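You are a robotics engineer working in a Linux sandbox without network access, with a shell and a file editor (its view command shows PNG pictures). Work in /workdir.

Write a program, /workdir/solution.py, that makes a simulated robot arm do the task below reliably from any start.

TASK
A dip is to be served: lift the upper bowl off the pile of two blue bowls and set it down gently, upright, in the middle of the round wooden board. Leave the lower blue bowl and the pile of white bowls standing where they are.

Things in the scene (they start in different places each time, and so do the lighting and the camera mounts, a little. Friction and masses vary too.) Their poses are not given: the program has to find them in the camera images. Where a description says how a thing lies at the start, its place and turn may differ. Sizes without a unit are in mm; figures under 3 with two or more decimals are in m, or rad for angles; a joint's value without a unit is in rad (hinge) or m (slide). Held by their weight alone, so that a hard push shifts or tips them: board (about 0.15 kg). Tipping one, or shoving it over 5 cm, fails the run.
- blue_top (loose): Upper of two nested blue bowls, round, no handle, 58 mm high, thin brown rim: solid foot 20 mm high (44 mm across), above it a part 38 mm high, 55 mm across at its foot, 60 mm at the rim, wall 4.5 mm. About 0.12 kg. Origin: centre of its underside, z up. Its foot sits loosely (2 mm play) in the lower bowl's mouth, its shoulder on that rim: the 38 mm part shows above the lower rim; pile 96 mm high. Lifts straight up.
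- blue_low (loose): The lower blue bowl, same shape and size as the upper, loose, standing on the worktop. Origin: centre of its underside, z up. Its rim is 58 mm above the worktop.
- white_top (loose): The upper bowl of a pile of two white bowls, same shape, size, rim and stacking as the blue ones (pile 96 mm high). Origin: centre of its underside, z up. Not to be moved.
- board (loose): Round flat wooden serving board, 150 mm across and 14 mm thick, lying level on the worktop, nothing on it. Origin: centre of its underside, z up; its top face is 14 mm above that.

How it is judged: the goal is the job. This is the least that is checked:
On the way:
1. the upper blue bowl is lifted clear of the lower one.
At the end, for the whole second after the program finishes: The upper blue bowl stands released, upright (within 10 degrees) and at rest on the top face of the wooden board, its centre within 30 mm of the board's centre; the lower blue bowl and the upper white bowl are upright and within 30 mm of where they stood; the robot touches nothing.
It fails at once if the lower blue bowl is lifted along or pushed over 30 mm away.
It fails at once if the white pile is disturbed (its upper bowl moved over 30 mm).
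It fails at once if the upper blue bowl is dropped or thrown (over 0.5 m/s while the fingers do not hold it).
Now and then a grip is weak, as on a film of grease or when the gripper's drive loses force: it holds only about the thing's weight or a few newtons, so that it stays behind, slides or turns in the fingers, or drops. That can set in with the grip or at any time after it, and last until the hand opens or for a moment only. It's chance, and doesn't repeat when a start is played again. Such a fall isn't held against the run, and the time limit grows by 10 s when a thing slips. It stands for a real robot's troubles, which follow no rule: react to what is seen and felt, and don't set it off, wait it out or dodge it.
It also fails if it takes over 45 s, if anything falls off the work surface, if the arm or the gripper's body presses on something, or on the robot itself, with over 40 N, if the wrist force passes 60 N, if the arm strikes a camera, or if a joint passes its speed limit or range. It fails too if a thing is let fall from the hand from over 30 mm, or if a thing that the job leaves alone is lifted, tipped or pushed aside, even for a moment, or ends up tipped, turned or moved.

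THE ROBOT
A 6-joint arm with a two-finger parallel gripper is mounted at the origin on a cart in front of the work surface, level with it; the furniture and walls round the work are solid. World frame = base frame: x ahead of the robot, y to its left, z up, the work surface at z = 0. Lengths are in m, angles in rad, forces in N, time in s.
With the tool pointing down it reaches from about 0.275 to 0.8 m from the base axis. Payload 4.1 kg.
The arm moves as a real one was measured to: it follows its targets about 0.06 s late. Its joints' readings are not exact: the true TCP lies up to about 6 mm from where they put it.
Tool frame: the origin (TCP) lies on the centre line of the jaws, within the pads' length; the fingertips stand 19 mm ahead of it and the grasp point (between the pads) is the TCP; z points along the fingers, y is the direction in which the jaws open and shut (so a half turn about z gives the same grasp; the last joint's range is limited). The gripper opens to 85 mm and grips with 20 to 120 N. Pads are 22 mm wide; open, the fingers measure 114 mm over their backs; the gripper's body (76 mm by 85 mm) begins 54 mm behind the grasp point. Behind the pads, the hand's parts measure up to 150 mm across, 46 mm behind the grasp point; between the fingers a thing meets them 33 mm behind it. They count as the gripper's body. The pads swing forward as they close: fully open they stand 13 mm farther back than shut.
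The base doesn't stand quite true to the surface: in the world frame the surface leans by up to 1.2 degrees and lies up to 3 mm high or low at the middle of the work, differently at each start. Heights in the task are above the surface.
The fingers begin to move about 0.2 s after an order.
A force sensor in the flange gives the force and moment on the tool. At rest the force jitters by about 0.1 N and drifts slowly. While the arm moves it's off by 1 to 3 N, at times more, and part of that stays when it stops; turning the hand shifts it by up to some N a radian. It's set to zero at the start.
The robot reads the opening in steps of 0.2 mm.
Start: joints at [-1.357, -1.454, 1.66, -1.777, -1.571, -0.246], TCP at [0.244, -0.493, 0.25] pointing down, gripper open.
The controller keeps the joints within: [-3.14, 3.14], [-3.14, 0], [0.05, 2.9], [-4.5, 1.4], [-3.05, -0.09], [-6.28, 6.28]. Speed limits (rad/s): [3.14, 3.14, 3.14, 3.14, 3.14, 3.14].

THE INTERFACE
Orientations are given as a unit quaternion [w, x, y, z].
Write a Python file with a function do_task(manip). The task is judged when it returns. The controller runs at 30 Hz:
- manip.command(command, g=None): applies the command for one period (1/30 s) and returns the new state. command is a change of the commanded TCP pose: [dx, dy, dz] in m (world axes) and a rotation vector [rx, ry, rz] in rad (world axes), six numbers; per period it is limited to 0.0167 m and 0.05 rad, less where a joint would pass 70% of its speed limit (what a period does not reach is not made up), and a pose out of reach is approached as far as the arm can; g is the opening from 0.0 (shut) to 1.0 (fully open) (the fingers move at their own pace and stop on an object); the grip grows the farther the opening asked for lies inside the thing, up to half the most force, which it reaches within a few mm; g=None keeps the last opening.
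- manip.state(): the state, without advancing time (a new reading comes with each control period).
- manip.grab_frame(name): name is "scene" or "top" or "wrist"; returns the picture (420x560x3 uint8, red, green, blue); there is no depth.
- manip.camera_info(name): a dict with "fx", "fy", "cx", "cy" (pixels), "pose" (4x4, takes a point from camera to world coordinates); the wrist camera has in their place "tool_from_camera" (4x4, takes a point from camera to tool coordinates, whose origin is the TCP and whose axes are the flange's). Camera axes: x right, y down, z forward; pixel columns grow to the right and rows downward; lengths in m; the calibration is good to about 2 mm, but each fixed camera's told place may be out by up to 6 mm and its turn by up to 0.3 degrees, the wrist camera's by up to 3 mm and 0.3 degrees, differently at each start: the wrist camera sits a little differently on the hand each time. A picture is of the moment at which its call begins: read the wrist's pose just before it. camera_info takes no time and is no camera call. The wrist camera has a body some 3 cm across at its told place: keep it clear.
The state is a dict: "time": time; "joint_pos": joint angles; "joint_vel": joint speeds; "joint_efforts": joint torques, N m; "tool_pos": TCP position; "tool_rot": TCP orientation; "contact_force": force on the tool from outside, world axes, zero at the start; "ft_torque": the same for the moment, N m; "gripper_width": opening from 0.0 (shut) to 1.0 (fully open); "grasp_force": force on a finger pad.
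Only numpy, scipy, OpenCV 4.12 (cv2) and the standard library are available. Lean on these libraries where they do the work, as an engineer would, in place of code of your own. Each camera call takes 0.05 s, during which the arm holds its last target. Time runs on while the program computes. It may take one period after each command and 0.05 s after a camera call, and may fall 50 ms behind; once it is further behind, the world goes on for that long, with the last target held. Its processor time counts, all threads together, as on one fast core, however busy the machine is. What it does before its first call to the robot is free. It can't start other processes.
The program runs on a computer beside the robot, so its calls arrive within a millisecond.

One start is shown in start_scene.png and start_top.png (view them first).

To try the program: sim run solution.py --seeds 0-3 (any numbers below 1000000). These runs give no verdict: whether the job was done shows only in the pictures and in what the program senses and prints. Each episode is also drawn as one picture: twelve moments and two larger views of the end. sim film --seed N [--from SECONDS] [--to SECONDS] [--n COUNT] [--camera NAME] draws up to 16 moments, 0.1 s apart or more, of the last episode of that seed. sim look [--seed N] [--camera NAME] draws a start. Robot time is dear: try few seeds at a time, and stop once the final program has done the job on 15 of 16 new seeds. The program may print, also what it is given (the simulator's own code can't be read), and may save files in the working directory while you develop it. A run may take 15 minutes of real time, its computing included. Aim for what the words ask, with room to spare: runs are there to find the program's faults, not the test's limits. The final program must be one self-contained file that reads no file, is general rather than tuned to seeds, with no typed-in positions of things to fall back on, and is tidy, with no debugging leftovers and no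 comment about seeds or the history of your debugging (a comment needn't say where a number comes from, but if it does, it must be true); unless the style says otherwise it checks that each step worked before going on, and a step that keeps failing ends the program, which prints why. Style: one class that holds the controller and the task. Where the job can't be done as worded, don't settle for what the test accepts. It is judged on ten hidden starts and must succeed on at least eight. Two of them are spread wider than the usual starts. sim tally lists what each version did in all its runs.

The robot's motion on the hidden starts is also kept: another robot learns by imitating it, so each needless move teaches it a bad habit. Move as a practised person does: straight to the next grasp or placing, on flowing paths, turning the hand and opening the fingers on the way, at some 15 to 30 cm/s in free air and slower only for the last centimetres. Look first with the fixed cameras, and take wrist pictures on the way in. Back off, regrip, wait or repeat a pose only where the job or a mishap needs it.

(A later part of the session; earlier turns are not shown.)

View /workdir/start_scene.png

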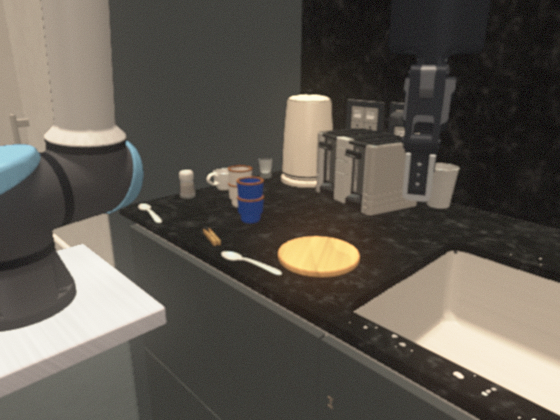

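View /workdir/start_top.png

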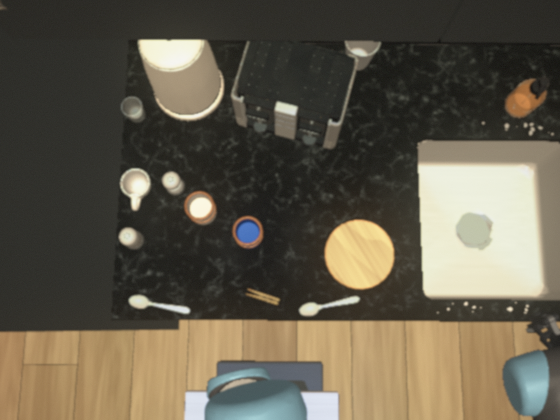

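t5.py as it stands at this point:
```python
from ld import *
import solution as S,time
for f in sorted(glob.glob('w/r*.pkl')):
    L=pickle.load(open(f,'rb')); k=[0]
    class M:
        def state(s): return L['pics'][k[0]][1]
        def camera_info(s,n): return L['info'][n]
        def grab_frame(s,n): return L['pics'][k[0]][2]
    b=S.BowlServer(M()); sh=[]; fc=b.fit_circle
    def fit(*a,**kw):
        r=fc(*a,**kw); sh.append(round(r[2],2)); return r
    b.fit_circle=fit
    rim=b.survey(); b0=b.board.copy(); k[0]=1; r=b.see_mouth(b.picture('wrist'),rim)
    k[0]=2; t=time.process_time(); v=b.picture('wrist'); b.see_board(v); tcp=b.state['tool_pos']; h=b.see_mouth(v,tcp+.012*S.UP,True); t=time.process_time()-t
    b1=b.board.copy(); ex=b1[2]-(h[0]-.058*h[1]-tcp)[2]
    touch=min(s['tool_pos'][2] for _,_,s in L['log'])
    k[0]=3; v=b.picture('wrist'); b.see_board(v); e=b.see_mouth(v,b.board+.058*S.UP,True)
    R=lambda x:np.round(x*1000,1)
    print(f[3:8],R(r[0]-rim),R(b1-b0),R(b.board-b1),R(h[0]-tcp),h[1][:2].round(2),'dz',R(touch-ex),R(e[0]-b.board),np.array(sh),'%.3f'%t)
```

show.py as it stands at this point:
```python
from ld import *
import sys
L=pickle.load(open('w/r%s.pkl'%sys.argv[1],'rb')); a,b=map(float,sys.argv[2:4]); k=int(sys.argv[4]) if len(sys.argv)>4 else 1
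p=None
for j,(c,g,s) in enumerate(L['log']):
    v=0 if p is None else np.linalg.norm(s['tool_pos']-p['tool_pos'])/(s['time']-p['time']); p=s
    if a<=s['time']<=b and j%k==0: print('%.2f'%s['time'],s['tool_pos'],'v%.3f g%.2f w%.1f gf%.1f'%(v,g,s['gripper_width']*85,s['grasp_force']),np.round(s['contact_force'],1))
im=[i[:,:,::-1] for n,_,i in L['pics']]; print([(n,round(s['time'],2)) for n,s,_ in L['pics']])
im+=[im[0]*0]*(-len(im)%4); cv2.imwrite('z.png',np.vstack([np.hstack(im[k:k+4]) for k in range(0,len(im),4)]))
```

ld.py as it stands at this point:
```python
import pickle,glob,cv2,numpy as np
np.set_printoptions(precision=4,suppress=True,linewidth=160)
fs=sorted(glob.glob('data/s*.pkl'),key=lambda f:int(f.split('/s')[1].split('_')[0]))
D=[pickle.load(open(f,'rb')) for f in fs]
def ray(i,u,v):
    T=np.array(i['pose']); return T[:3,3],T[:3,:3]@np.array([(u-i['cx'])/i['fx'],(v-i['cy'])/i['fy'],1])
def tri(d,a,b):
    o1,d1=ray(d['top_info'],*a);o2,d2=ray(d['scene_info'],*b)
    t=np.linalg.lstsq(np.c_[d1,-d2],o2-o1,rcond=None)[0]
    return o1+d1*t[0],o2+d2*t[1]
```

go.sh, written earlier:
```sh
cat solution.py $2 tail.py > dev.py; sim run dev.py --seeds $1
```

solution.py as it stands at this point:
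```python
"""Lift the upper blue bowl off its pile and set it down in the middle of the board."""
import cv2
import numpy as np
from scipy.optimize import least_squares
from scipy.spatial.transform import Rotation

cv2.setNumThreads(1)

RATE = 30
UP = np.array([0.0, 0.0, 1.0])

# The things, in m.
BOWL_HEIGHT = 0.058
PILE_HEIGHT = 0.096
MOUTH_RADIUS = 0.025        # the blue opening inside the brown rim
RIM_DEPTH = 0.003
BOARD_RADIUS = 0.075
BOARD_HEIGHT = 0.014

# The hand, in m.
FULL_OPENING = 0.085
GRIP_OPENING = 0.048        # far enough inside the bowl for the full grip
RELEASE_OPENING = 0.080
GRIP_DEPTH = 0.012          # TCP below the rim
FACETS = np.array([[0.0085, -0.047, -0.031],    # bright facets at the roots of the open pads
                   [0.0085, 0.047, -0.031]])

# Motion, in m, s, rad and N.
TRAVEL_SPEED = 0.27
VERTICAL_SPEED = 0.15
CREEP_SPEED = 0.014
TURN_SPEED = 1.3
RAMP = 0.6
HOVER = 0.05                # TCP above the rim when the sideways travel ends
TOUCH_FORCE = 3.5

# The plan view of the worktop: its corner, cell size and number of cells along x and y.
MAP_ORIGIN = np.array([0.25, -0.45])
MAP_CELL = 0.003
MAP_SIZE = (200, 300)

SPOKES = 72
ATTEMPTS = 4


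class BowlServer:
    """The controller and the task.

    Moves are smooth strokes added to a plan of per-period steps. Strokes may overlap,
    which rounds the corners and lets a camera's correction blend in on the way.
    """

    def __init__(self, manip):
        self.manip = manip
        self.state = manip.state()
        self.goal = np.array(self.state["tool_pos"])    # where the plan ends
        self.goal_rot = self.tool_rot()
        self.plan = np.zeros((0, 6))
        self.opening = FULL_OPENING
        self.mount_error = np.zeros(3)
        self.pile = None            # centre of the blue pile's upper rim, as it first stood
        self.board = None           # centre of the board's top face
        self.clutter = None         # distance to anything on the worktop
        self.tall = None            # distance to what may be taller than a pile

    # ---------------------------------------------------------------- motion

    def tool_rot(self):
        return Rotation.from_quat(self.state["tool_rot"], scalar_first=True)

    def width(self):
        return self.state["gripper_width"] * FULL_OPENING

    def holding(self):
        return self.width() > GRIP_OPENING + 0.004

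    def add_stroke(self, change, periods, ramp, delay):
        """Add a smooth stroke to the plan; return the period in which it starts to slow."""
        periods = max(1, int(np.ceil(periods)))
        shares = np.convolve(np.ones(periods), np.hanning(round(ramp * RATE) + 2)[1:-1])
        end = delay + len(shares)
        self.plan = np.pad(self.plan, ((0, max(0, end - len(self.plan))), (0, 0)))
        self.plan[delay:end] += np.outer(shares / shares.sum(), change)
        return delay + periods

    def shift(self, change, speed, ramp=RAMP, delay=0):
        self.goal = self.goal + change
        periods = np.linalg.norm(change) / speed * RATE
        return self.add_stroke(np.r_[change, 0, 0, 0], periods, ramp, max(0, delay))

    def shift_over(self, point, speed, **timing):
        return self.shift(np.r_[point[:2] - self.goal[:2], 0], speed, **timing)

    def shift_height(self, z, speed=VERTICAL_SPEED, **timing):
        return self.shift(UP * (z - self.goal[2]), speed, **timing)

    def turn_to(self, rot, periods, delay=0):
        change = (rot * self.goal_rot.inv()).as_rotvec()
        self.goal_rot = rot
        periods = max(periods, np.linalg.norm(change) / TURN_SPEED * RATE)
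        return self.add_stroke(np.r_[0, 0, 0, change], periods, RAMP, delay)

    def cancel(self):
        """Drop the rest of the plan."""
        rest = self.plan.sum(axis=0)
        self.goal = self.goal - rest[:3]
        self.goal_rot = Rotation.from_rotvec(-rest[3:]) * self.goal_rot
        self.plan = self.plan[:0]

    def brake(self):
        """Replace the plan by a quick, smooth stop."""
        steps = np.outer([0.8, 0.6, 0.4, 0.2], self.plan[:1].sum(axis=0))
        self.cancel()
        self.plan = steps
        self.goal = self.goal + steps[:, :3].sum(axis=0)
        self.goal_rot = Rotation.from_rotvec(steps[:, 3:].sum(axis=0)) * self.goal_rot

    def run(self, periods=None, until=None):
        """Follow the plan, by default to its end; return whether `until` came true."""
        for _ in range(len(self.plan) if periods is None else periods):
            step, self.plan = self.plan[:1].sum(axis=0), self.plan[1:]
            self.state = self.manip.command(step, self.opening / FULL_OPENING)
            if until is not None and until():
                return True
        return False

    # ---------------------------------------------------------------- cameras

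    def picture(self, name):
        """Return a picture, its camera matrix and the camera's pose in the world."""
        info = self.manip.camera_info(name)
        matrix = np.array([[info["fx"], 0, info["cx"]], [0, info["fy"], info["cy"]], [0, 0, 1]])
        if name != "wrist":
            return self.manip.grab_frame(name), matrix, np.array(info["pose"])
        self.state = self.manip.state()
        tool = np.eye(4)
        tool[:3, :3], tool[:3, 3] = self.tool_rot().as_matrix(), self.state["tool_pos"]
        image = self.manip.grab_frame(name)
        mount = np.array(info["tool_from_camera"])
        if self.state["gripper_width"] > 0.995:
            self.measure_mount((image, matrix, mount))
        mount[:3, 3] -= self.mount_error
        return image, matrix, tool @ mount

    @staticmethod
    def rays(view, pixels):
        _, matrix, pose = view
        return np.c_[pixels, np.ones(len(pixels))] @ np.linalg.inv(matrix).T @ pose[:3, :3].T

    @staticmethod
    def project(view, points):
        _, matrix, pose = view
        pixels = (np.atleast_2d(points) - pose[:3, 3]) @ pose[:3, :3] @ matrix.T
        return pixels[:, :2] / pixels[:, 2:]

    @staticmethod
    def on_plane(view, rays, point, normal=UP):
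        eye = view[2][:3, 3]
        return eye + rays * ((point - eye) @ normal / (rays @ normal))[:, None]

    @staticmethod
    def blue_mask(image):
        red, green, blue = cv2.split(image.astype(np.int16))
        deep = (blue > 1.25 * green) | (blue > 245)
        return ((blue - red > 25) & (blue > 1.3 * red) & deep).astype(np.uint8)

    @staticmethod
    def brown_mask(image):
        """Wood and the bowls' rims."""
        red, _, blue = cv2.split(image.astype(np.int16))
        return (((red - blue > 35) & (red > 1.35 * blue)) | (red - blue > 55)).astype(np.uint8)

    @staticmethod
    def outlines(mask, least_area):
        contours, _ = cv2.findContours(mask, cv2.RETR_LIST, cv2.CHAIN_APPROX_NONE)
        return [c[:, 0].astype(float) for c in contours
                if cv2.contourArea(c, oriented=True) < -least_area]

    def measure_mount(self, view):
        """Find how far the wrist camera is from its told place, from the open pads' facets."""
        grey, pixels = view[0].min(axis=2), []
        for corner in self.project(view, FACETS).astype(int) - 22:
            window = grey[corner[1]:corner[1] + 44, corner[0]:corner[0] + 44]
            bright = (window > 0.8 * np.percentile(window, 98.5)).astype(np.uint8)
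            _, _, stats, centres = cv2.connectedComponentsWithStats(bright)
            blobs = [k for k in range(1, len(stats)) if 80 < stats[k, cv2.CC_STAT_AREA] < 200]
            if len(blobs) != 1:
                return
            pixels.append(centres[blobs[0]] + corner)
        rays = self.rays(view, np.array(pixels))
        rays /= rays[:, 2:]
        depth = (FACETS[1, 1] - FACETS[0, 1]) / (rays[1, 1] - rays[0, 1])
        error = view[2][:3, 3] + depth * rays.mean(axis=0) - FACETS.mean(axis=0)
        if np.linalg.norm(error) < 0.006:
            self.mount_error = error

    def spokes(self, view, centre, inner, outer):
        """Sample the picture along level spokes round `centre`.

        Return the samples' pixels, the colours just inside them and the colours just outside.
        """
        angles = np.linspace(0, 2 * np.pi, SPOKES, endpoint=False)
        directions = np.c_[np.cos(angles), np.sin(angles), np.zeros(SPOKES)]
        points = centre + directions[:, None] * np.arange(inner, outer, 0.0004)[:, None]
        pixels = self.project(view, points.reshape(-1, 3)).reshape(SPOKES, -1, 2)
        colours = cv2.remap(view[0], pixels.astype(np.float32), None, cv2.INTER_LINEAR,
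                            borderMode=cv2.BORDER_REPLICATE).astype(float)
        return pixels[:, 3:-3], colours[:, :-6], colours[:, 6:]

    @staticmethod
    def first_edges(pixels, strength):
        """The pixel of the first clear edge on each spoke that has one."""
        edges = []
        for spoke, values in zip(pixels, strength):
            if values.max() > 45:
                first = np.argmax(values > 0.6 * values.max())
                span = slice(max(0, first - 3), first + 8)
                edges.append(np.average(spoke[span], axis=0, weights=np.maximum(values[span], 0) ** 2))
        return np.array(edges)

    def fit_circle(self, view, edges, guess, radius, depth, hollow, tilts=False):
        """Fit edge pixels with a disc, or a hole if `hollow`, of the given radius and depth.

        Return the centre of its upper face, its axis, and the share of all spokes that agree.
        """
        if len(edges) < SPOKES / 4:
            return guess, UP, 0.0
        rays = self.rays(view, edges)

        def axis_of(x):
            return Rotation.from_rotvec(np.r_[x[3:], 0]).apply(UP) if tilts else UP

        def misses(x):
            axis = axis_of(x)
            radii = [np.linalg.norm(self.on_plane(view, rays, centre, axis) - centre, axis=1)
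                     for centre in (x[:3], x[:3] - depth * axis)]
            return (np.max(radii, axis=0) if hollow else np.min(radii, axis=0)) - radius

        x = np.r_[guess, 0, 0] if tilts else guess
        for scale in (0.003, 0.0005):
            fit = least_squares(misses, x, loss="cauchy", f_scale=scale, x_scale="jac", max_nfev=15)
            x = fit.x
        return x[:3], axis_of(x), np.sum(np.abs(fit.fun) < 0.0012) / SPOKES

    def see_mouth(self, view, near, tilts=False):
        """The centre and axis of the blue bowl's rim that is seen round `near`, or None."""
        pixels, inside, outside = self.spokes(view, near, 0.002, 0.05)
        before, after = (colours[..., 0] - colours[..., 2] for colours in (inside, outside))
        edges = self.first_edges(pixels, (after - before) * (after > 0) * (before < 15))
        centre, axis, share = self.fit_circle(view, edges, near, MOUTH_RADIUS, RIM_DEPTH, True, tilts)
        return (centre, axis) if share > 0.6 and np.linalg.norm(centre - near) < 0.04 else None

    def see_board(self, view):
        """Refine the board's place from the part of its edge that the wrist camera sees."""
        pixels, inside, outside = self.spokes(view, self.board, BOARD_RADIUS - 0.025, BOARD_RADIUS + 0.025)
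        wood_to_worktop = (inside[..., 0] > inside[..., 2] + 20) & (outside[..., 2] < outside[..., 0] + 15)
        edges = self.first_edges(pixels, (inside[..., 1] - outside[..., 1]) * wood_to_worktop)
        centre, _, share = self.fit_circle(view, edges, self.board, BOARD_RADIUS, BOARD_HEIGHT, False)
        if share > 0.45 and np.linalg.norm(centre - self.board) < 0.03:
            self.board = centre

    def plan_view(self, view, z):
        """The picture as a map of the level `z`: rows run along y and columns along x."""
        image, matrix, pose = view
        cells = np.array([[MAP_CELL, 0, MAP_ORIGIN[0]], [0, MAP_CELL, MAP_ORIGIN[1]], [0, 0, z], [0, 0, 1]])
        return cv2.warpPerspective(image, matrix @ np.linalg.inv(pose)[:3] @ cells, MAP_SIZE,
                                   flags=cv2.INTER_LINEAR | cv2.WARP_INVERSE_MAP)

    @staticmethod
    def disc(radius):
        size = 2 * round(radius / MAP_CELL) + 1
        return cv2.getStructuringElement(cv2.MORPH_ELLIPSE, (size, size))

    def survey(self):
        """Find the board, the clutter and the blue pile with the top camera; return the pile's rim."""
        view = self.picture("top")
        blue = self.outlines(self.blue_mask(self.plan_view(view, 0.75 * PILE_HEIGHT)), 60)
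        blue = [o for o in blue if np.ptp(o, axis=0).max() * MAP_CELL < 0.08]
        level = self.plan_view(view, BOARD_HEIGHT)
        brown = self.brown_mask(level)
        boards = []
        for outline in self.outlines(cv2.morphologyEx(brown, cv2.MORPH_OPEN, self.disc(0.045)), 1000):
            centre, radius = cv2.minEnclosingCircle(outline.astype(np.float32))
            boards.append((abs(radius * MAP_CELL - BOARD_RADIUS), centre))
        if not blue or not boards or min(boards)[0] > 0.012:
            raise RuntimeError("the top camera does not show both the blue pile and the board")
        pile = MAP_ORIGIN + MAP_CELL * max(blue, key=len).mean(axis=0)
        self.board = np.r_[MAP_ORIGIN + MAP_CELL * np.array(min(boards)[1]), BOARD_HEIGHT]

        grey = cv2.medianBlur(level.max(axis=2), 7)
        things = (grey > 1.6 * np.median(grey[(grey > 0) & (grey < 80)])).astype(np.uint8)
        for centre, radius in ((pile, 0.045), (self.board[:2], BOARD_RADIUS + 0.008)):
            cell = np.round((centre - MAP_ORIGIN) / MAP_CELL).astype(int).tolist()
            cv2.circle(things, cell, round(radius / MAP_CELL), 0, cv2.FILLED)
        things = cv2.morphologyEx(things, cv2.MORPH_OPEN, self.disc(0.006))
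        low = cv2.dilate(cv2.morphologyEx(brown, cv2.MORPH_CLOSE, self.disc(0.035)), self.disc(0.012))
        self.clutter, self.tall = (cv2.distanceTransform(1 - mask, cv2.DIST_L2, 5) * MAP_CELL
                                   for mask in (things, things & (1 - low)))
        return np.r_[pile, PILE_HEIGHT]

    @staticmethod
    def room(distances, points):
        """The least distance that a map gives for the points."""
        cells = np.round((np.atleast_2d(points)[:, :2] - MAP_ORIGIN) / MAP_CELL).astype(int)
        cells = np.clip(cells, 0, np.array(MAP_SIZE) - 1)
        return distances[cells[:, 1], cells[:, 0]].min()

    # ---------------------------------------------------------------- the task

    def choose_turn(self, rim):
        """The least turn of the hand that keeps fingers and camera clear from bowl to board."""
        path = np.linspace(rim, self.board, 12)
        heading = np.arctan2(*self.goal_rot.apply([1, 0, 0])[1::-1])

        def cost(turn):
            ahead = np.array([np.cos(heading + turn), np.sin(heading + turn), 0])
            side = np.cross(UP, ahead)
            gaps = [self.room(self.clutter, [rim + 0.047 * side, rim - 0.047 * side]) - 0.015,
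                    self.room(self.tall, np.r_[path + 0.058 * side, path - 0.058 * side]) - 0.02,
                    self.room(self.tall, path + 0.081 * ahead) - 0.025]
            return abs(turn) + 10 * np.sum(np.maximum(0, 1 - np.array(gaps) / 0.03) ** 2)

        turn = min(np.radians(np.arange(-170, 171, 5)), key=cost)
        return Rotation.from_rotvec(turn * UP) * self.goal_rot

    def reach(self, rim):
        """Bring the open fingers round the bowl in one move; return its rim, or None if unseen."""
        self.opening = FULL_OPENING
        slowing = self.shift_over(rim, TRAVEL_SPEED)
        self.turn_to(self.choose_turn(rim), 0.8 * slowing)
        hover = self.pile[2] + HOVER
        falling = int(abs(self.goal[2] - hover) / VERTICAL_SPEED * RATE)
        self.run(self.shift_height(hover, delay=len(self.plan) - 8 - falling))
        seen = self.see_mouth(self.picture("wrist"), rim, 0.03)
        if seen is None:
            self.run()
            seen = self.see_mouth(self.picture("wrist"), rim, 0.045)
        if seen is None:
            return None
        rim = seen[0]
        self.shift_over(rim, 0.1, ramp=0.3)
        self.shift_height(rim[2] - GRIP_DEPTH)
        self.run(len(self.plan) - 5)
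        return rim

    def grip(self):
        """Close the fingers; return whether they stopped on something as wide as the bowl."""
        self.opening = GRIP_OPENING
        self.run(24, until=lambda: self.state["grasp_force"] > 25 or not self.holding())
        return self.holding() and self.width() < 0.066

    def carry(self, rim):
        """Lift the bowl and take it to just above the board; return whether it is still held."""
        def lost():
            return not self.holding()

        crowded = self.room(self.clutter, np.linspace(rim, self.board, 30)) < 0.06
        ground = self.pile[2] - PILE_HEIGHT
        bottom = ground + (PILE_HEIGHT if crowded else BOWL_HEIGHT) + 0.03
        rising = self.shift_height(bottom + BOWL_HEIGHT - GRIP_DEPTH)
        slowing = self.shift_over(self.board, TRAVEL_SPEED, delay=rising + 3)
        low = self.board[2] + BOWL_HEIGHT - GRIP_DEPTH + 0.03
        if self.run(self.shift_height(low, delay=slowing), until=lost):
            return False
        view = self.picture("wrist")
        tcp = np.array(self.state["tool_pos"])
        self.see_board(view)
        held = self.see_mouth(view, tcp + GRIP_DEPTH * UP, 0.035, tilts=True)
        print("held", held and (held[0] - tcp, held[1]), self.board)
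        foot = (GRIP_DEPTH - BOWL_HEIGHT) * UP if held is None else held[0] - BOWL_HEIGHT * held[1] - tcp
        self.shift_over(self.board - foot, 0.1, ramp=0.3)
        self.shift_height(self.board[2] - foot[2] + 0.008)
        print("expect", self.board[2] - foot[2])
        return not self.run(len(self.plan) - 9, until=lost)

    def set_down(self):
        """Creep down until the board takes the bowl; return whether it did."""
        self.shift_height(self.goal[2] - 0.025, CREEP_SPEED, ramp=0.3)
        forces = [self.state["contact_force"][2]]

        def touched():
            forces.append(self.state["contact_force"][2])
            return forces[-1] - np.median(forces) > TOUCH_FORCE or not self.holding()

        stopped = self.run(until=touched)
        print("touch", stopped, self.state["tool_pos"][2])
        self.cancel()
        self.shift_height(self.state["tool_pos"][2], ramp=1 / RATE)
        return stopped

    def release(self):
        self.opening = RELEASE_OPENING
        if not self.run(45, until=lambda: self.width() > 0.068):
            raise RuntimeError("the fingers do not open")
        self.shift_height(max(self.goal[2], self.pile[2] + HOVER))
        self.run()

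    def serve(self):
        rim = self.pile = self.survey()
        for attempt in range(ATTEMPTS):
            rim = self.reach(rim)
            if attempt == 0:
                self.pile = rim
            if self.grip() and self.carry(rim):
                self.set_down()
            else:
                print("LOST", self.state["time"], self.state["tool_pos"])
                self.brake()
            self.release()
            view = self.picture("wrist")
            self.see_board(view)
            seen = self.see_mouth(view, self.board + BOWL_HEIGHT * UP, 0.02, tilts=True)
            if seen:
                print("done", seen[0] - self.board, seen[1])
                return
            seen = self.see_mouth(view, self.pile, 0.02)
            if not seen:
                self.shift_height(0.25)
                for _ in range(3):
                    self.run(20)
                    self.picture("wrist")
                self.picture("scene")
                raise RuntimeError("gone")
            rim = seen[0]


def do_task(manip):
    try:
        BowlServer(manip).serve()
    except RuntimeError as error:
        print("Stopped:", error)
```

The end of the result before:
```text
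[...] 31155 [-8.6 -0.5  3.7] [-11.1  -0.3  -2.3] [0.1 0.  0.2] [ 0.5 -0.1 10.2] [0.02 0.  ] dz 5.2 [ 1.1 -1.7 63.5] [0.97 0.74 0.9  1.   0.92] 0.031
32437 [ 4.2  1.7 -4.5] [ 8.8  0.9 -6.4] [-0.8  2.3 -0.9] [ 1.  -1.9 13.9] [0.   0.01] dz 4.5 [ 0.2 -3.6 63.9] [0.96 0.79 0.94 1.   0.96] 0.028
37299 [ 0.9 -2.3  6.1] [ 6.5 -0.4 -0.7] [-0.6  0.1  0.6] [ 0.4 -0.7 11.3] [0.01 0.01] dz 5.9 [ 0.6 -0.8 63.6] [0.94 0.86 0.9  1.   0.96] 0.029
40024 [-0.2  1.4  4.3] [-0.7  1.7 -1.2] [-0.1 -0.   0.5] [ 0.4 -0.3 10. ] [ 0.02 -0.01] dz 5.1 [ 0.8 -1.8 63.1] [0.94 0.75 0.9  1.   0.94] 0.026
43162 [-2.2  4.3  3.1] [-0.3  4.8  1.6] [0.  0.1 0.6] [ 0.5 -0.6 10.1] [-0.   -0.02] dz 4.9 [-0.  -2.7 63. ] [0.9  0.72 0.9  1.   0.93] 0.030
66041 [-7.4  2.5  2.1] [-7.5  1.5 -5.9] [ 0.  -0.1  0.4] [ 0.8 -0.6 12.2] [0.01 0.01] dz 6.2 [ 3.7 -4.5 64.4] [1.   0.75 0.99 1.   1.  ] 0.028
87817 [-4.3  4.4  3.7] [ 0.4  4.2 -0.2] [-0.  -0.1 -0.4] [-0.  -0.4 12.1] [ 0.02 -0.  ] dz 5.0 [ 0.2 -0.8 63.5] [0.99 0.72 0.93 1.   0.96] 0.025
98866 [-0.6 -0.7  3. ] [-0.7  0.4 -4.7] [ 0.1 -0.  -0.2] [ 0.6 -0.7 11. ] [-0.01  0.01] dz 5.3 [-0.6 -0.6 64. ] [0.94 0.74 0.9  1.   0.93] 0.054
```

```bash
cd /workdir; python3 - <<'E'
s=open('solution.py').read()
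s=s.replace("MOUTH_RADIUS = 0.025 ","MOUTH_RADIUS = 0.0253").replace("BOARD_RADIUS = 0.075","BOARD_RADIUS = 0.074        # of its top face, as the camera sees it")
s=s.replace('rim, 0.03)','rim)').replace('rim, 0.045)','rim)').replace("UP, 0.035, tilts","UP, tilts").replace("UP, 0.02, tilts","UP, tilts").replace("self.pile, 0.02)","self.pile)")
open('solution.py','w').write(s)
E
python3 t5.py | cut -c1-175
cat > inj.py <<'E'

_plain=do_task
def do_task(manip):
    T=[None]; rng=np.random.default_rng(int(abs(manip.camera_info('top')['pose'][0][3])*1e7)); delay=rng.uniform(LO,HI); print('inject',round(delay,2))
    class W:
        state=lambda s:manip.state()
        camera_info=lambda s,n:manip.camera_info(n)
        grab_frame=lambda s,n:manip.grab_frame(n)
        def command(s,c,g=None):
            st=manip.state()
            if T[0] is None and st['grasp_force']>25: T[0]=st['time']+delay
            if T[0] is not None and 0<=st['time']-T[0]<0.16: g=0.062/0.085
            return manip.command(c,g)
    _plain(W())
E
(cat inj.py; echo "LO,HI=0.7,1.7") > i1.py; sh go.sh 20-25 i1.py
```

```text
01160 [-3.3 -4.2 -0.1] [ 3.2 -3.9 -3.2] [-0.1  0.1  0.1] [ 0.   0.3 10.5] [-0.01  0.01] dz 1.6 [-1.3 -8.6 59. ] [1.   0.68 0.99 1.   1.  ] 0.050
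10948 [-5.1  4.7 -0.9] [ 0.9  5.4 -0.1] [-0.2  0.7  0.1] [ 0.2 -0.2 11.3] [0.01 0.01] dz 0.6 [-0.2 -0.1 57.8] [1.   0.78 0.97 1.   1.  ] 0.052
16885 [-5.3 -3.1  1.1] [ 0.3  0.2 -4.2] [0.1 0.1 1.9] [-0.4 -0.6 11.4] [-0.   -0.01] dz 1.8 [-0.2 -0.4 57.6] [0.94 0.75 0.89 1.   0.94] 0.046
18944 [ 1.5  3.8 -3.1] [ 3.   3.5 -1.3] [ 0.4  0.1 -0.4] [-0.   0.2  9. ] [ 0.   -0.01] dz -0.5 [-1.  -1.  57.5] [0.99 0.72 0.9  1.   0.93] 0.054
31155 [-9.2  0.4  1. ] [-10.4  -1.2   1. ] [-0.1 -0.   0.4] [0.  0.8 8.8] [0.02 0.  ] dz 0.4 [ 0.   0.  57.7] [0.94 0.74 0.9  1.   0.92] 0.057
32437 [ 3.8  2.8 -7.3] [ 9.1  0.2 -3.1] [-0.7  1.9 -0.7] [ 0.6 -1.  12.5] [0.   0.01] dz -0.1 [-0.7 -1.8 58.3] [0.96 0.79 0.93 1.   0.99] 0.054
37299 [ 0.8 -1.2  3.4] [ 6.5 -0.9  3.2] [-0.4 -0.4  0.1] [0.3 0.2 9.9] [0.01 0.01] dz 0.6 [ 0.2  1.2 58.2] [0.94 0.86 0.9  1.   0.96] 0.045
40024 [-0.6  2.4  1.5] [-0.2  0.7  2.2] [-0.1 -0.   0.6] [-0.1  0.5  8.6] [ 0.02 -0.01] dz 0.3 [-0.2  0.  57.2] [0.94 0.75 0.9  1.   0.94] 0.027
43162 [-2.6  5.3  0.4] [0.2 3.8 4.9] [0.  0.1 0.7] [-0.   0.2  8.7] [-0.   -0.02] dz 0.2 [-1.1 -0.9 57. ] [0.9  0.72 0.9  1.   0.94] 0.032
66041 [-7.9  3.5 -0.6] [-6.8  0.6 -2.5] [-0.  -0.1  0.5] [ 0.3  0.2 10.8] [0.01 0.01] dz 1.4 [ 2.5 -2.7 58.4] [1.   0.75 0.99 1.   1.  ] 0.033
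87817 [-3.5  5.2  1. ] [-0.3  3.3  3. ] [-0.1  0.  -0.2] [ 0.7  0.2 10.7] [ 0.02 -0.  ] dz 0.4 [ 1.7  0.5 57.7] [0.99 0.72 0.93 1.   0.94] 0.030
98866 [-1.   0.3  0.3] [-0.1 -0.5 -1.3] [ 0.1 -0.  -0.1] [0.1 0.1 9.6] [-0.01  0.01] dz 0.6 [-1.6  1.1 58. ] [0.94 0.74 0.9  1.   0.93] 0.031
seed 20: ran (12.57 s)
  peaks (forces smoothed over 0.04 s; joint_speed as a share of its limit): {'wrist_N': 11.01, 'joint_speed': 0.2}
  printed:
    inject 1.69
    LOST 4.5333 [0.51242623 0.05501089 0.1196238 ]
    held (array([ 0.00035548, -0.00029181,  0.01203888]), array([-0.00783904,  0.01120069,  0.99990654])) [ 0.43521178 -0.06588626  0.01297057]
    expect 0.05892627680840073
    touch True 0.05968351220118736
    done [-0.00073044  0.00080329  0.05834231] [0.00384024 0.00419028 0.99998385]
    log 65465
seed 21: ran (9.72 s)
  peaks (forces smoothed over 0.04 s; joint_speed as a share of its limit): {'wrist_N': 6.3, 'joint_speed': 0.25}
  printed:
    inject 1.16
    LOST 5.1333 [0.51165799 0.03373719 0.13473759]
    Stopped: gone
    log 08401
seed 22: ran (9.43 s)
  peaks (forces smoothed over 0.04 s; joint_speed as a share of its limit): {'wrist_N': 7.93, 'joint_speed': 0.18}
  printed:
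    inject 0.97
    held (array([ 5.17478935e-05,  8.63718349e-04, -1.47952484e-02]), array([ 5.05053111e-04, -7.97374671e-03,  9.99968082e-01])) [ 5.20649597e-01 -5.08911126e-06  1.21348407e-02]
    expect 0.08492823782106605
    LOST 4.6833 [ 0.5175926  -0.01125099  0.1205277 ]
    Stopped: gone
    log 00398
seed 23: ran (10.38 s)
  peaks (forces smoothed over 0.04 s; joint_speed as a share of its limit): {'wrist_N': 6.13, 'joint_speed': 0.19}
  printed:
    inject 1.05
    LOST 5.8667 [0.53489268 0.01177943 0.17274054]
    Stopped: gone
    log 11673
seed 24: ran (10.78 s)
  peaks (forces smoothed over 0.04 s; joint_speed as a share of its limit): {'wrist_N': 6.95, 'joint_speed': 0.2}
  printed:
    inject 1.49
    LOST 6.2667 [ 0.47174229 -0.08335302  0.17255704]
    Stopped: gone
    log 91422
seed 25: ran (10.33 s)
  peaks (forces smoothed over 0.04 s; joint_speed as a share of its limit): {'wrist_N': 10.51, 'joint_speed': 0.56}
  printed:
    inject 0.92
    held (array([ 0.00054075, -0.00028347,  0.01248738]), array([0.024317  , 0.00637926, 0.99968394])) [0.56111922 0.04646796 0.014     ]
    expect 0.05949429114122558
    touch True 0.05936638180004939
    done [-0.00457322 -0.00579355  0.05876069] [0.01431938 0.00958742 0.99985151]
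    log 98969
seed 20 drawn, picture: /workdir/pics/film_36_20.png
seed 21 drawn, picture: /workdir/pics/film_36_21.png
seed 22 drawn, picture: /workdir/pics/film_36_22.png
seed 23 drawn, picture: /workdir/pics/film_36_23.png
seed 24 drawn, picture: /workdir/pics/film_36_24.png
seed 25 drawn, picture: /workdir/pics/film_36_25.png
6 run
```

```bash
cd /workdir; python3 show.py 65465 3.6 6.6; python3 show.py 98969 4.6 7.5 2;  python3 -c "
from ld import *
R=[]
for k in ('08401','00398','11673','91422','98969'):
    L=pickle.load(open('w/r%s.pkl'%k,'rb')); im=[p[2] for p in L['pics']]
    R.append(np.hstack([i[:,:,::-1] for i in ([im[-5],im[-2],im[-1]] if len(im)>5 else im[-3:])]))
cv2.imwrite('z.png',np.vstack(R))"
```

View /workdir/z.png

```text
3.60 [0.5127 0.0558 0.0833] v0.025 g0.56 w85.0 gf0.0 [-0.8 -0.4  0.1]
3.63 [0.5127 0.0558 0.0828] v0.015 g0.56 w85.0 gf0.0 [-1.  -0.5  0.2]
3.67 [0.5127 0.0558 0.0825] v0.009 g0.56 w85.0 gf0.0 [-1.1 -0.5  0.5]
3.70 [0.5128 0.0558 0.0825] v0.003 g0.56 w85.0 gf0.0 [-0.9 -0.4  0.6]
3.73 [0.5128 0.0558 0.0824] v0.001 g0.56 w85.0 gf0.0 [-0.8 -0.6  0.5]
3.77 [0.5128 0.0558 0.0825] v0.001 g0.56 w81.6 gf0.0 [-1.  -0.4  0.6]
3.80 [0.5128 0.0558 0.0825] v0.001 g0.56 w77.4 gf0.0 [-0.9 -0.5  0.6]
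3.83 [0.5128 0.0558 0.0825] v0.001 g0.56 w72.8 gf0.0 [-1.2 -0.5  0.5]
3.87 [0.5128 0.0558 0.0825] v0.001 g0.56 w68.3 gf0.0 [-1.1 -0.6  0.5]
3.90 [0.5128 0.0558 0.0825] v0.001 g0.56 w63.6 gf0.0 [-1.3 -0.7  0.5]
3.93 [0.513  0.0557 0.0828] v0.010 g0.56 w60.0 gf62.3 [-3.1 -1.4 13.7]
3.97 [0.5132 0.0558 0.083 ] v0.008 g0.56 w59.9 gf62.7 [-1.1  0.   8.4]
4.00 [0.5133 0.0557 0.0831] v0.004 g0.56 w59.9 gf62.9 [-0.4  0.   7.2]
4.03 [0.5133 0.0558 0.0832] v0.002 g0.56 w59.9 gf63.2 [0.  0.1 5.9]
4.07 [0.5132 0.0558 0.0832] v0.003 g0.56 w59.9 gf63.6 [-0.1 -0.3  3.8]
4.10 [0.5131 0.0558 0.0834] v0.007 g0.56 w59.7 gf38.0 [-1.1 -0.5  0.1]
4.13 [0.5129 0.0558 0.0837] v0.012 g0.56 w58.7 gf28.2 [-0.9 -0.5 -2.1]
4.17 [0.5127 0.0558 0.0844] v0.021 g0.56 w58.7 gf28.1 [-0.9 -0.7 -2.3]
4.20 [0.5127 0.0558 0.0856] v0.037 g0.56 w59.2 gf10.8 [-1.  -0.8 -1.5]
4.23 [0.5126 0.0558 0.0874] v0.052 g0.56 w59.2 gf8.0 [-0.8 -0.7 -1.9]
4.27 [0.5126 0.0558 0.0896] v0.068 g0.56 w59.2 gf7.3 [-0.9 -0.5 -1.6]
4.30 [0.5126 0.0558 0.0924] v0.084 g0.56 w59.2 gf7.0 [-1.2 -0.2 -1.8]
4.33 [0.5127 0.0558 0.0957] v0.098 g0.56 w59.2 gf6.7 [-1.3 -0.1 -1.9]
4.37 [0.5127 0.0558 0.0994] v0.111 g0.56 w59.2 gf6.3 [-1.3 -0.1 -1.5]
4.40 [0.5127 0.0558 0.1034] v0.121 g0.56 w59.2 gf6.0 [-0.5 -0.5 -0.7]
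4.43 [0.5127 0.0558 0.1077] v0.127 g0.56 w59.2 gf5.4 [-0.9  0.  -1.3]
4.47 [0.5128 0.0556 0.1119] v0.126 g0.56 w57.6 gf0.0 [-0.7 -0.4  0.5]
4.50 [0.5127 0.0554 0.1159] v0.122 g0.56 w52.6 gf0.0 [-0.5 -0.   0.6]
4.53 [0.5124 0.055  0.1196] v0.112 g0.56 w48.7 gf0.0 [-0.2  1.9  0.9]
4.57 [0.512  0.0542 0.1229] v0.101 g0.94 w48.0 gf0.0 [-0.3  1.4  1. ]
4.60 [0.5114 0.0532 0.1254] v0.084 g0.94 w48.0 gf0.0 [-0.5 -0.1  0.4]
4.63 [0.5108 0.0522 0.1272] v0.064 g0.94 w48.0 gf0.0 [-0.9 -0.4  0.2]
4.67 [0.5103 0.0514 0.1284] v0.046 g0.94 w48.0 gf0.0 [-1.1 -0.7  0.2]
4.70 [0.51   0.051  0.1291] v0.027 g0.94 w48.0 gf0.0 [-1.1 -0.6  0.7]
4.73 [0.5099 0.0508 0.1294] v0.010 g0.94 w48.0 gf0.0 [-1.1 -0.2  0.2]
4.77 [0.5099 0.0508 0.1294] v0.003 g0.94 w51.6 gf0.0 [-1.2 -0.2 -0.1]
4.80 [0.5098 0.0508 0.1293] v0.003 g0.94 w56.3 gf0.0 [-0.9  0.1  0.2]
4.83 [0.5098 0.0508 0.1293] v0.001 g0.94 w61.0 gf0.0 [-0.9 -0.1  0. ]
4.87 [0.5098 0.0508 0.1292] v0.002 g0.94 w65.9 gf0.0 [-0.9 -0.1  0. ]
4.90 [0.5098 0.0508 0.1292] v0.000 g0.94 w70.4 gf0.0 [-1.1 -0.2 -0.1]
4.93 [0.5098 0.0508 0.1292] v0.000 g0.94 w75.0 gf0.0 [-1.1 -0.2 -0. ]
4.97 [0.5098 0.0508 0.1292] v0.001 g0.94 w79.0 gf0.0 [-0.9 -0.1  0.2]
5.00 [0.5098 0.0508 0.1292] v0.001 g0.94 w80.0 gf0.0 [-1.  -0.2 -0.1]
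5.03 [0.5097 0.0508 0.1293] v0.004 g0.94 w80.0 gf0.0 [-1.1 -0.2 -0.2]
5.07 [0.5097 0.0508 0.1296] v0.007 g0.94 w80.0 gf0.0 [-1.1 -0.1 -0.2]
5.10 [0.5097 0.0508 0.13  ] v0.013 g0.94 w80.0 gf0.0 [-0.9 -0.  -0.2]
5.13 [0.5097 0.0508 0.1306] v0.019 g0.94 w80.0 gf0.0 [-1.1 -0.1 -0.4]
5.17 [0.5097 0.0508 0.1315] v0.026 g0.94 w80.0 gf0.0 [-0.9 -0.1 -0.4]
5.20 [0.5097 0.0508 0.1326] v0.033 g0.94 w80.0 gf0.0 [-1.5 -0.6 -0.1]
5.23 [0.5097 0.0508 0.1339] v0.038 g0.94 w80.0 gf0.0 [-1.3 -0.3  0.6]
5.27 [0.5097 0.0508 0.1353] v0.044 g0.94 w80.0 gf0.0 [-1.1 -0.  -0.1]
5.30 [0.5097 0.0508 0.1369] v0.047 g0.94 w80.0 gf0.0 [-1.2 -0.5  0.5]
5.33 [0.5098 0.0508 0.1385] v0.046 g0.94 w80.0 gf0.0 [-1.  -0.8  0.4]
5.37 [0.5098 0.0508 0.1399] v0.044 g0.94 w80.0 gf0.0 [-1.4 -0.8  0.1]
5.40 [0.5098 0.0508 0.1412] v0.039 g0.94 w80.0 gf0.0 [-1.5 -0.6  0.2]
5.43 [0.5098 0.0508 0.1424] v0.034 g0.94 w80.0 gf0.0 [-1.3  0.   0.2]
5.47 [0.5098 0.0508 0.1432] v0.025 g0.94 w80.0 gf0.0 [-1.6 -0.1  0.5]
5.50 [0.5099 0.0508 0.1438] v0.019 g0.94 w80.0 gf0.0 [-1.3 -0.2  0.5]
5.53 [0.5098 0.0508 0.1443] v0.012 g0.94 w80.0 gf0.0 [-1.4 -0.2  0.4]
5.57 [0.5098 0.0508 0.1445] v0.006 g0.94 w80.0 gf0.0 [-1.3 -0.1  0.1]
5.60 [0.5098 0.0508 0.1446] v0.003 g0.94 w80.0 gf0.0 [-1.3 -0.3  0.1]
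5.68 [0.5098 0.0508 0.1445] v0.001 g0.73 w80.0 gf0.0 [-1.2 -0.3  0.1]
5.72 [0.5098 0.0508 0.1445] v0.001 g0.73 w80.0 gf0.0 [-1.2 -0.1  0.2]
5.75 [0.5098 0.0509 0.1445] v0.002 g0.73 w80.0 gf0.0 [-1.4 -0.2 -0.1]
5.78 [0.5099 0.051  0.1445] v0.003 g0.73 w80.0 gf0.0 [-1.5 -0.3  0.2]
5.82 [0.51   0.0511 0.1445] v0.006 g0.73 w80.0 gf0.0 [-1.3 -0.1 -0.3]
5.85 [0.5102 0.0513 0.1445] v0.008 g1.00 w80.0 gf0.0 [-1.6 -0.3 -0.3]
5.88 [0.5104 0.0516 0.1445] v0.011 g1.00 w76.6 gf0.0 [-1.4 -0.5 -0.2]
5.92 [0.5107 0.052  0.1445] v0.015 g1.00 w72.0 gf0.0 [-1.3 -0.6 -0.3]
5.95 [0.511  0.0524 0.1445] v0.016 g1.00 w67.5 gf0.0 [-1.4 -0.7 -0.1]
5.98 [0.5114 0.0529 0.1445] v0.017 g1.00 w63.1 gf0.0 [-1.5 -0.5  0.1]
6.02 [0.5118 0.0534 0.1445] v0.019 g1.00 w62.1 gf0.0 [-1.6 -0.7 -0.3]
6.10 [0.5123 0.0541 0.1445] v0.011 g1.00 w72.5 gf0.0 [-1.4 -0.3 -0.1]
6.13 [0.5125 0.0543 0.1445] v0.010 g1.00 w76.9 gf0.0 [-1.2 -0.3  0.1]
6.17 [0.5127 0.0547 0.1445] v0.012 g1.00 w81.3 gf0.0 [-1.  -0.5  0.1]
6.20 [0.513  0.0549 0.1443] v0.012 g1.00 w84.5 gf0.0 [-1.  -0.5  0.5]
6.23 [0.5132 0.0552 0.144 ] v0.012 g1.00 w85.0 gf0.0 [-1.  -0.3  0.8]
6.27 [0.5133 0.0553 0.1435] v0.017 g1.00 w85.0 gf0.0 [-1.2 -0.1  0.9]
6.30 [0.5134 0.0554 0.1427] v0.025 g1.00 w85.0 gf0.0 [-1.8 -0.   1.3]
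6.33 [0.5135 0.0555 0.1415] v0.036 g1.00 w85.0 gf0.0 [-1.6 -0.7  1. ]
6.37 [0.5134 0.0555 0.1398] v0.052 g1.00 w85.0 gf0.0 [-1.6  0.1  1.2]
6.40 [0.5135 0.0555 0.1376] v0.065 g1.00 w85.0 gf0.0 [-1.1 -0.   0.7]
6.43 [0.5135 0.0555 0.135 ] v0.079 g1.00 w85.0 gf0.0 [-1.6 -0.7  1.2]
6.47 [0.5135 0.0555 0.1319] v0.092 g1.00 w85.0 gf0.0 [-1.1 -0.9  0.8]
6.50 [0.5135 0.0555 0.1283] v0.107 g1.00 w85.0 gf0.0 [-1.3 -0.5  0.8]
6.53 [0.5135 0.0555 0.1243] v0.120 g1.00 w85.0 gf0.0 [-1.  -0.4 -0. ]
6.57 [0.5135 0.0555 0.1202] v0.125 g1.00 w85.0 gf0.0 [-1.2 -1.2 -0.5]
6.60 [0.5135 0.0555 0.1157] v0.135 g1.00 w85.0 gf0.0 [-0.7 -0.5  0.3]
[('top', 0.0), ('wrist', 2.65), ('wrist', 5.6), ('wrist', 6.02), ('wrist', 8.6), ('wrist', 11.22)]
4.60 [ 0.3604 -0.2375  0.1682] v0.092 g0.56 w59.7 gf64.7 [-0.3 -0.1 -0. ]
4.67 [ 0.3636 -0.2331  0.1721] v0.105 g0.73 w59.7 gf64.7 [-0.3 -0.5  0.2]
4.73 [ 0.3687 -0.2259  0.1741] v0.150 g0.73 w59.7 gf64.7 [-1.1 -0.   0.2]
4.80 [ 0.3758 -0.2158  0.1748] v0.199 g0.56 w59.7 gf64.7 [-0.6 -0.5 -0.9]
4.87 [ 0.3846 -0.2034  0.1749] v0.236 g0.56 w62.0 gf5.3 [ 0.3 -0.5 -0.3]
4.93 [ 0.3943 -0.1896  0.175 ] v0.257 g0.56 w62.0 gf5.0 [ 0.4 -0.2 -1. ]
5.00 [ 0.4044 -0.1753  0.1749] v0.264 g0.56 w60.0 gf64.8 [-0.6  0.7 -0.8]
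5.07 [ 0.4145 -0.1609  0.175 ] v0.263 g0.56 w59.9 gf64.6 [-0.3  0.5  0.3]
5.13 [ 0.4247 -0.1466  0.1749] v0.264 g0.56 w59.9 gf64.6 [-0.2 -0.6 -0.5]
5.20 [ 0.4348 -0.1322  0.1749] v0.264 g0.56 w59.9 gf64.7 [-0.6  1.2 -0.4]
5.27 [ 0.4449 -0.1179  0.1749] v0.263 g0.56 w59.9 gf64.7 [-0.1  1.1  0.4]
5.33 [ 0.4551 -0.1035  0.1749] v0.264 g0.56 w59.9 gf64.7 [ 0.7  0.9 -1.8]
5.40 [ 0.4652 -0.0892  0.175 ] v0.263 g0.56 w59.9 gf64.7 [ 1.3  1.2 -0.8]
5.47 [ 0.4753 -0.0749  0.1749] v0.262 g0.56 w59.9 gf64.7 [ 1.3 -0.6 -1.6]
5.53 [ 0.4855 -0.0605  0.175 ] v0.264 g0.56 w59.9 gf64.7 [ 1.2  0.7 -0.1]
5.60 [ 0.4956 -0.0462  0.1749] v0.263 g0.56 w59.9 gf64.7 [-0.1  0.7 -1.1]
5.67 [ 0.5057 -0.0318  0.1749] v0.263 g0.56 w59.9 gf64.7 [ 0.3  0.7 -0.1]
5.73 [ 0.5159 -0.0175  0.1749] v0.264 g0.56 w59.9 gf64.7 [ 0.4  0.2 -0.1]
5.80 [ 0.5259 -0.0033  0.1749] v0.261 g0.56 w59.9 gf64.7 [-0.   0.2 -0.6]
5.87 [0.5356 0.0104 0.1744] v0.247 g0.56 w59.9 gf64.7 [-0.5  1.6  0.6]
5.93 [0.5443 0.0227 0.173 ] v0.220 g0.56 w59.9 gf64.7 [ 0.2  2.3 -0.5]
6.00 [0.5514 0.0327 0.17  ] v0.179 g0.56 w59.9 gf64.7 [0.6 1.9 0.3]
6.07 [0.5564 0.0398 0.1649] v0.143 g0.56 w59.9 gf64.7 [-0.1  2.5 -0.8]
6.13 [0.5593 0.044  0.1578] v0.132 g0.56 w59.9 gf64.7 [ 0.1  1.8 -0.3]
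6.20 [0.5607 0.0459 0.1492] v0.137 g0.56 w59.9 gf64.7 [ 0.4  2.  -0.1]
6.27 [0.5611 0.0465 0.1395] v0.147 g0.56 w59.9 gf64.7 [ 0.2  1.2 -0.3]
6.38 [0.5612 0.0465 0.1289] v0.081 g0.56 w59.7 gf64.7 [0.8 0.7 1.2]
6.45 [0.5614 0.0466 0.1199] v0.147 g0.56 w59.7 gf64.7 [ 0.4  0.8 -0.1]
6.52 [0.5616 0.0468 0.1098] v0.149 g0.56 w59.7 gf64.7 [ 0.2  0.1 -0.6]
6.58 [0.5618 0.047  0.1   ] v0.146 g0.56 w59.7 gf64.7 [ 0.6  0.3 -1.1]
6.65 [0.5619 0.0471 0.0907] v0.136 g0.56 w59.7 gf64.7 [ 0.2  0.1 -1.1]
6.72 [0.5618 0.0471 0.0826] v0.116 g0.56 w59.7 gf64.7 [ 0.2  0.1 -0.5]
6.78 [0.5618 0.0471 0.0761] v0.090 g0.56 w59.7 gf64.7 [-0.4  1.3 -1.2]
6.85 [0.5618 0.0471 0.0716] v0.059 g0.56 w59.7 gf64.7 [ 0.2  0.8 -0.4]
6.92 [0.5618 0.0471 0.0686] v0.040 g0.56 w59.7 gf64.7 [-0.   0.7 -0.8]
6.98 [0.5618 0.0471 0.0669] v0.023 g0.56 w59.7 gf64.7 [ 0.4  0.8 -0.5]
7.05 [0.5619 0.0471 0.0657] v0.015 g0.56 w59.7 gf64.7 [ 0.4  0.6 -0.3]
7.12 [0.5619 0.0471 0.0648] v0.014 g0.56 w59.7 gf64.7 [ 0.2  1.  -0.2]
7.18 [0.5619 0.0471 0.0639] v0.013 g0.56 w59.7 gf64.7 [ 0.3  1.2 -0.2]
7.25 [0.5619 0.0471 0.063 ] v0.014 g0.56 w59.7 gf64.7 [0.5 0.9 0.2]
7.32 [0.5619 0.0471 0.0621] v0.013 g0.56 w59.7 gf64.7 [0.8 1.1 0.1]
7.38 [0.5619 0.0472 0.0611] v0.014 g0.56 w59.7 gf64.7 [ 0.1  0.9 -0.2]
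7.45 [0.5619 0.0471 0.0602] v0.014 g0.56 w59.7 gf64.7 [ 0.   1.2 -0. ]
[('top', 0.0), ('wrist', 2.42), ('wrist', 6.27), ('wrist', 8.98)]
```

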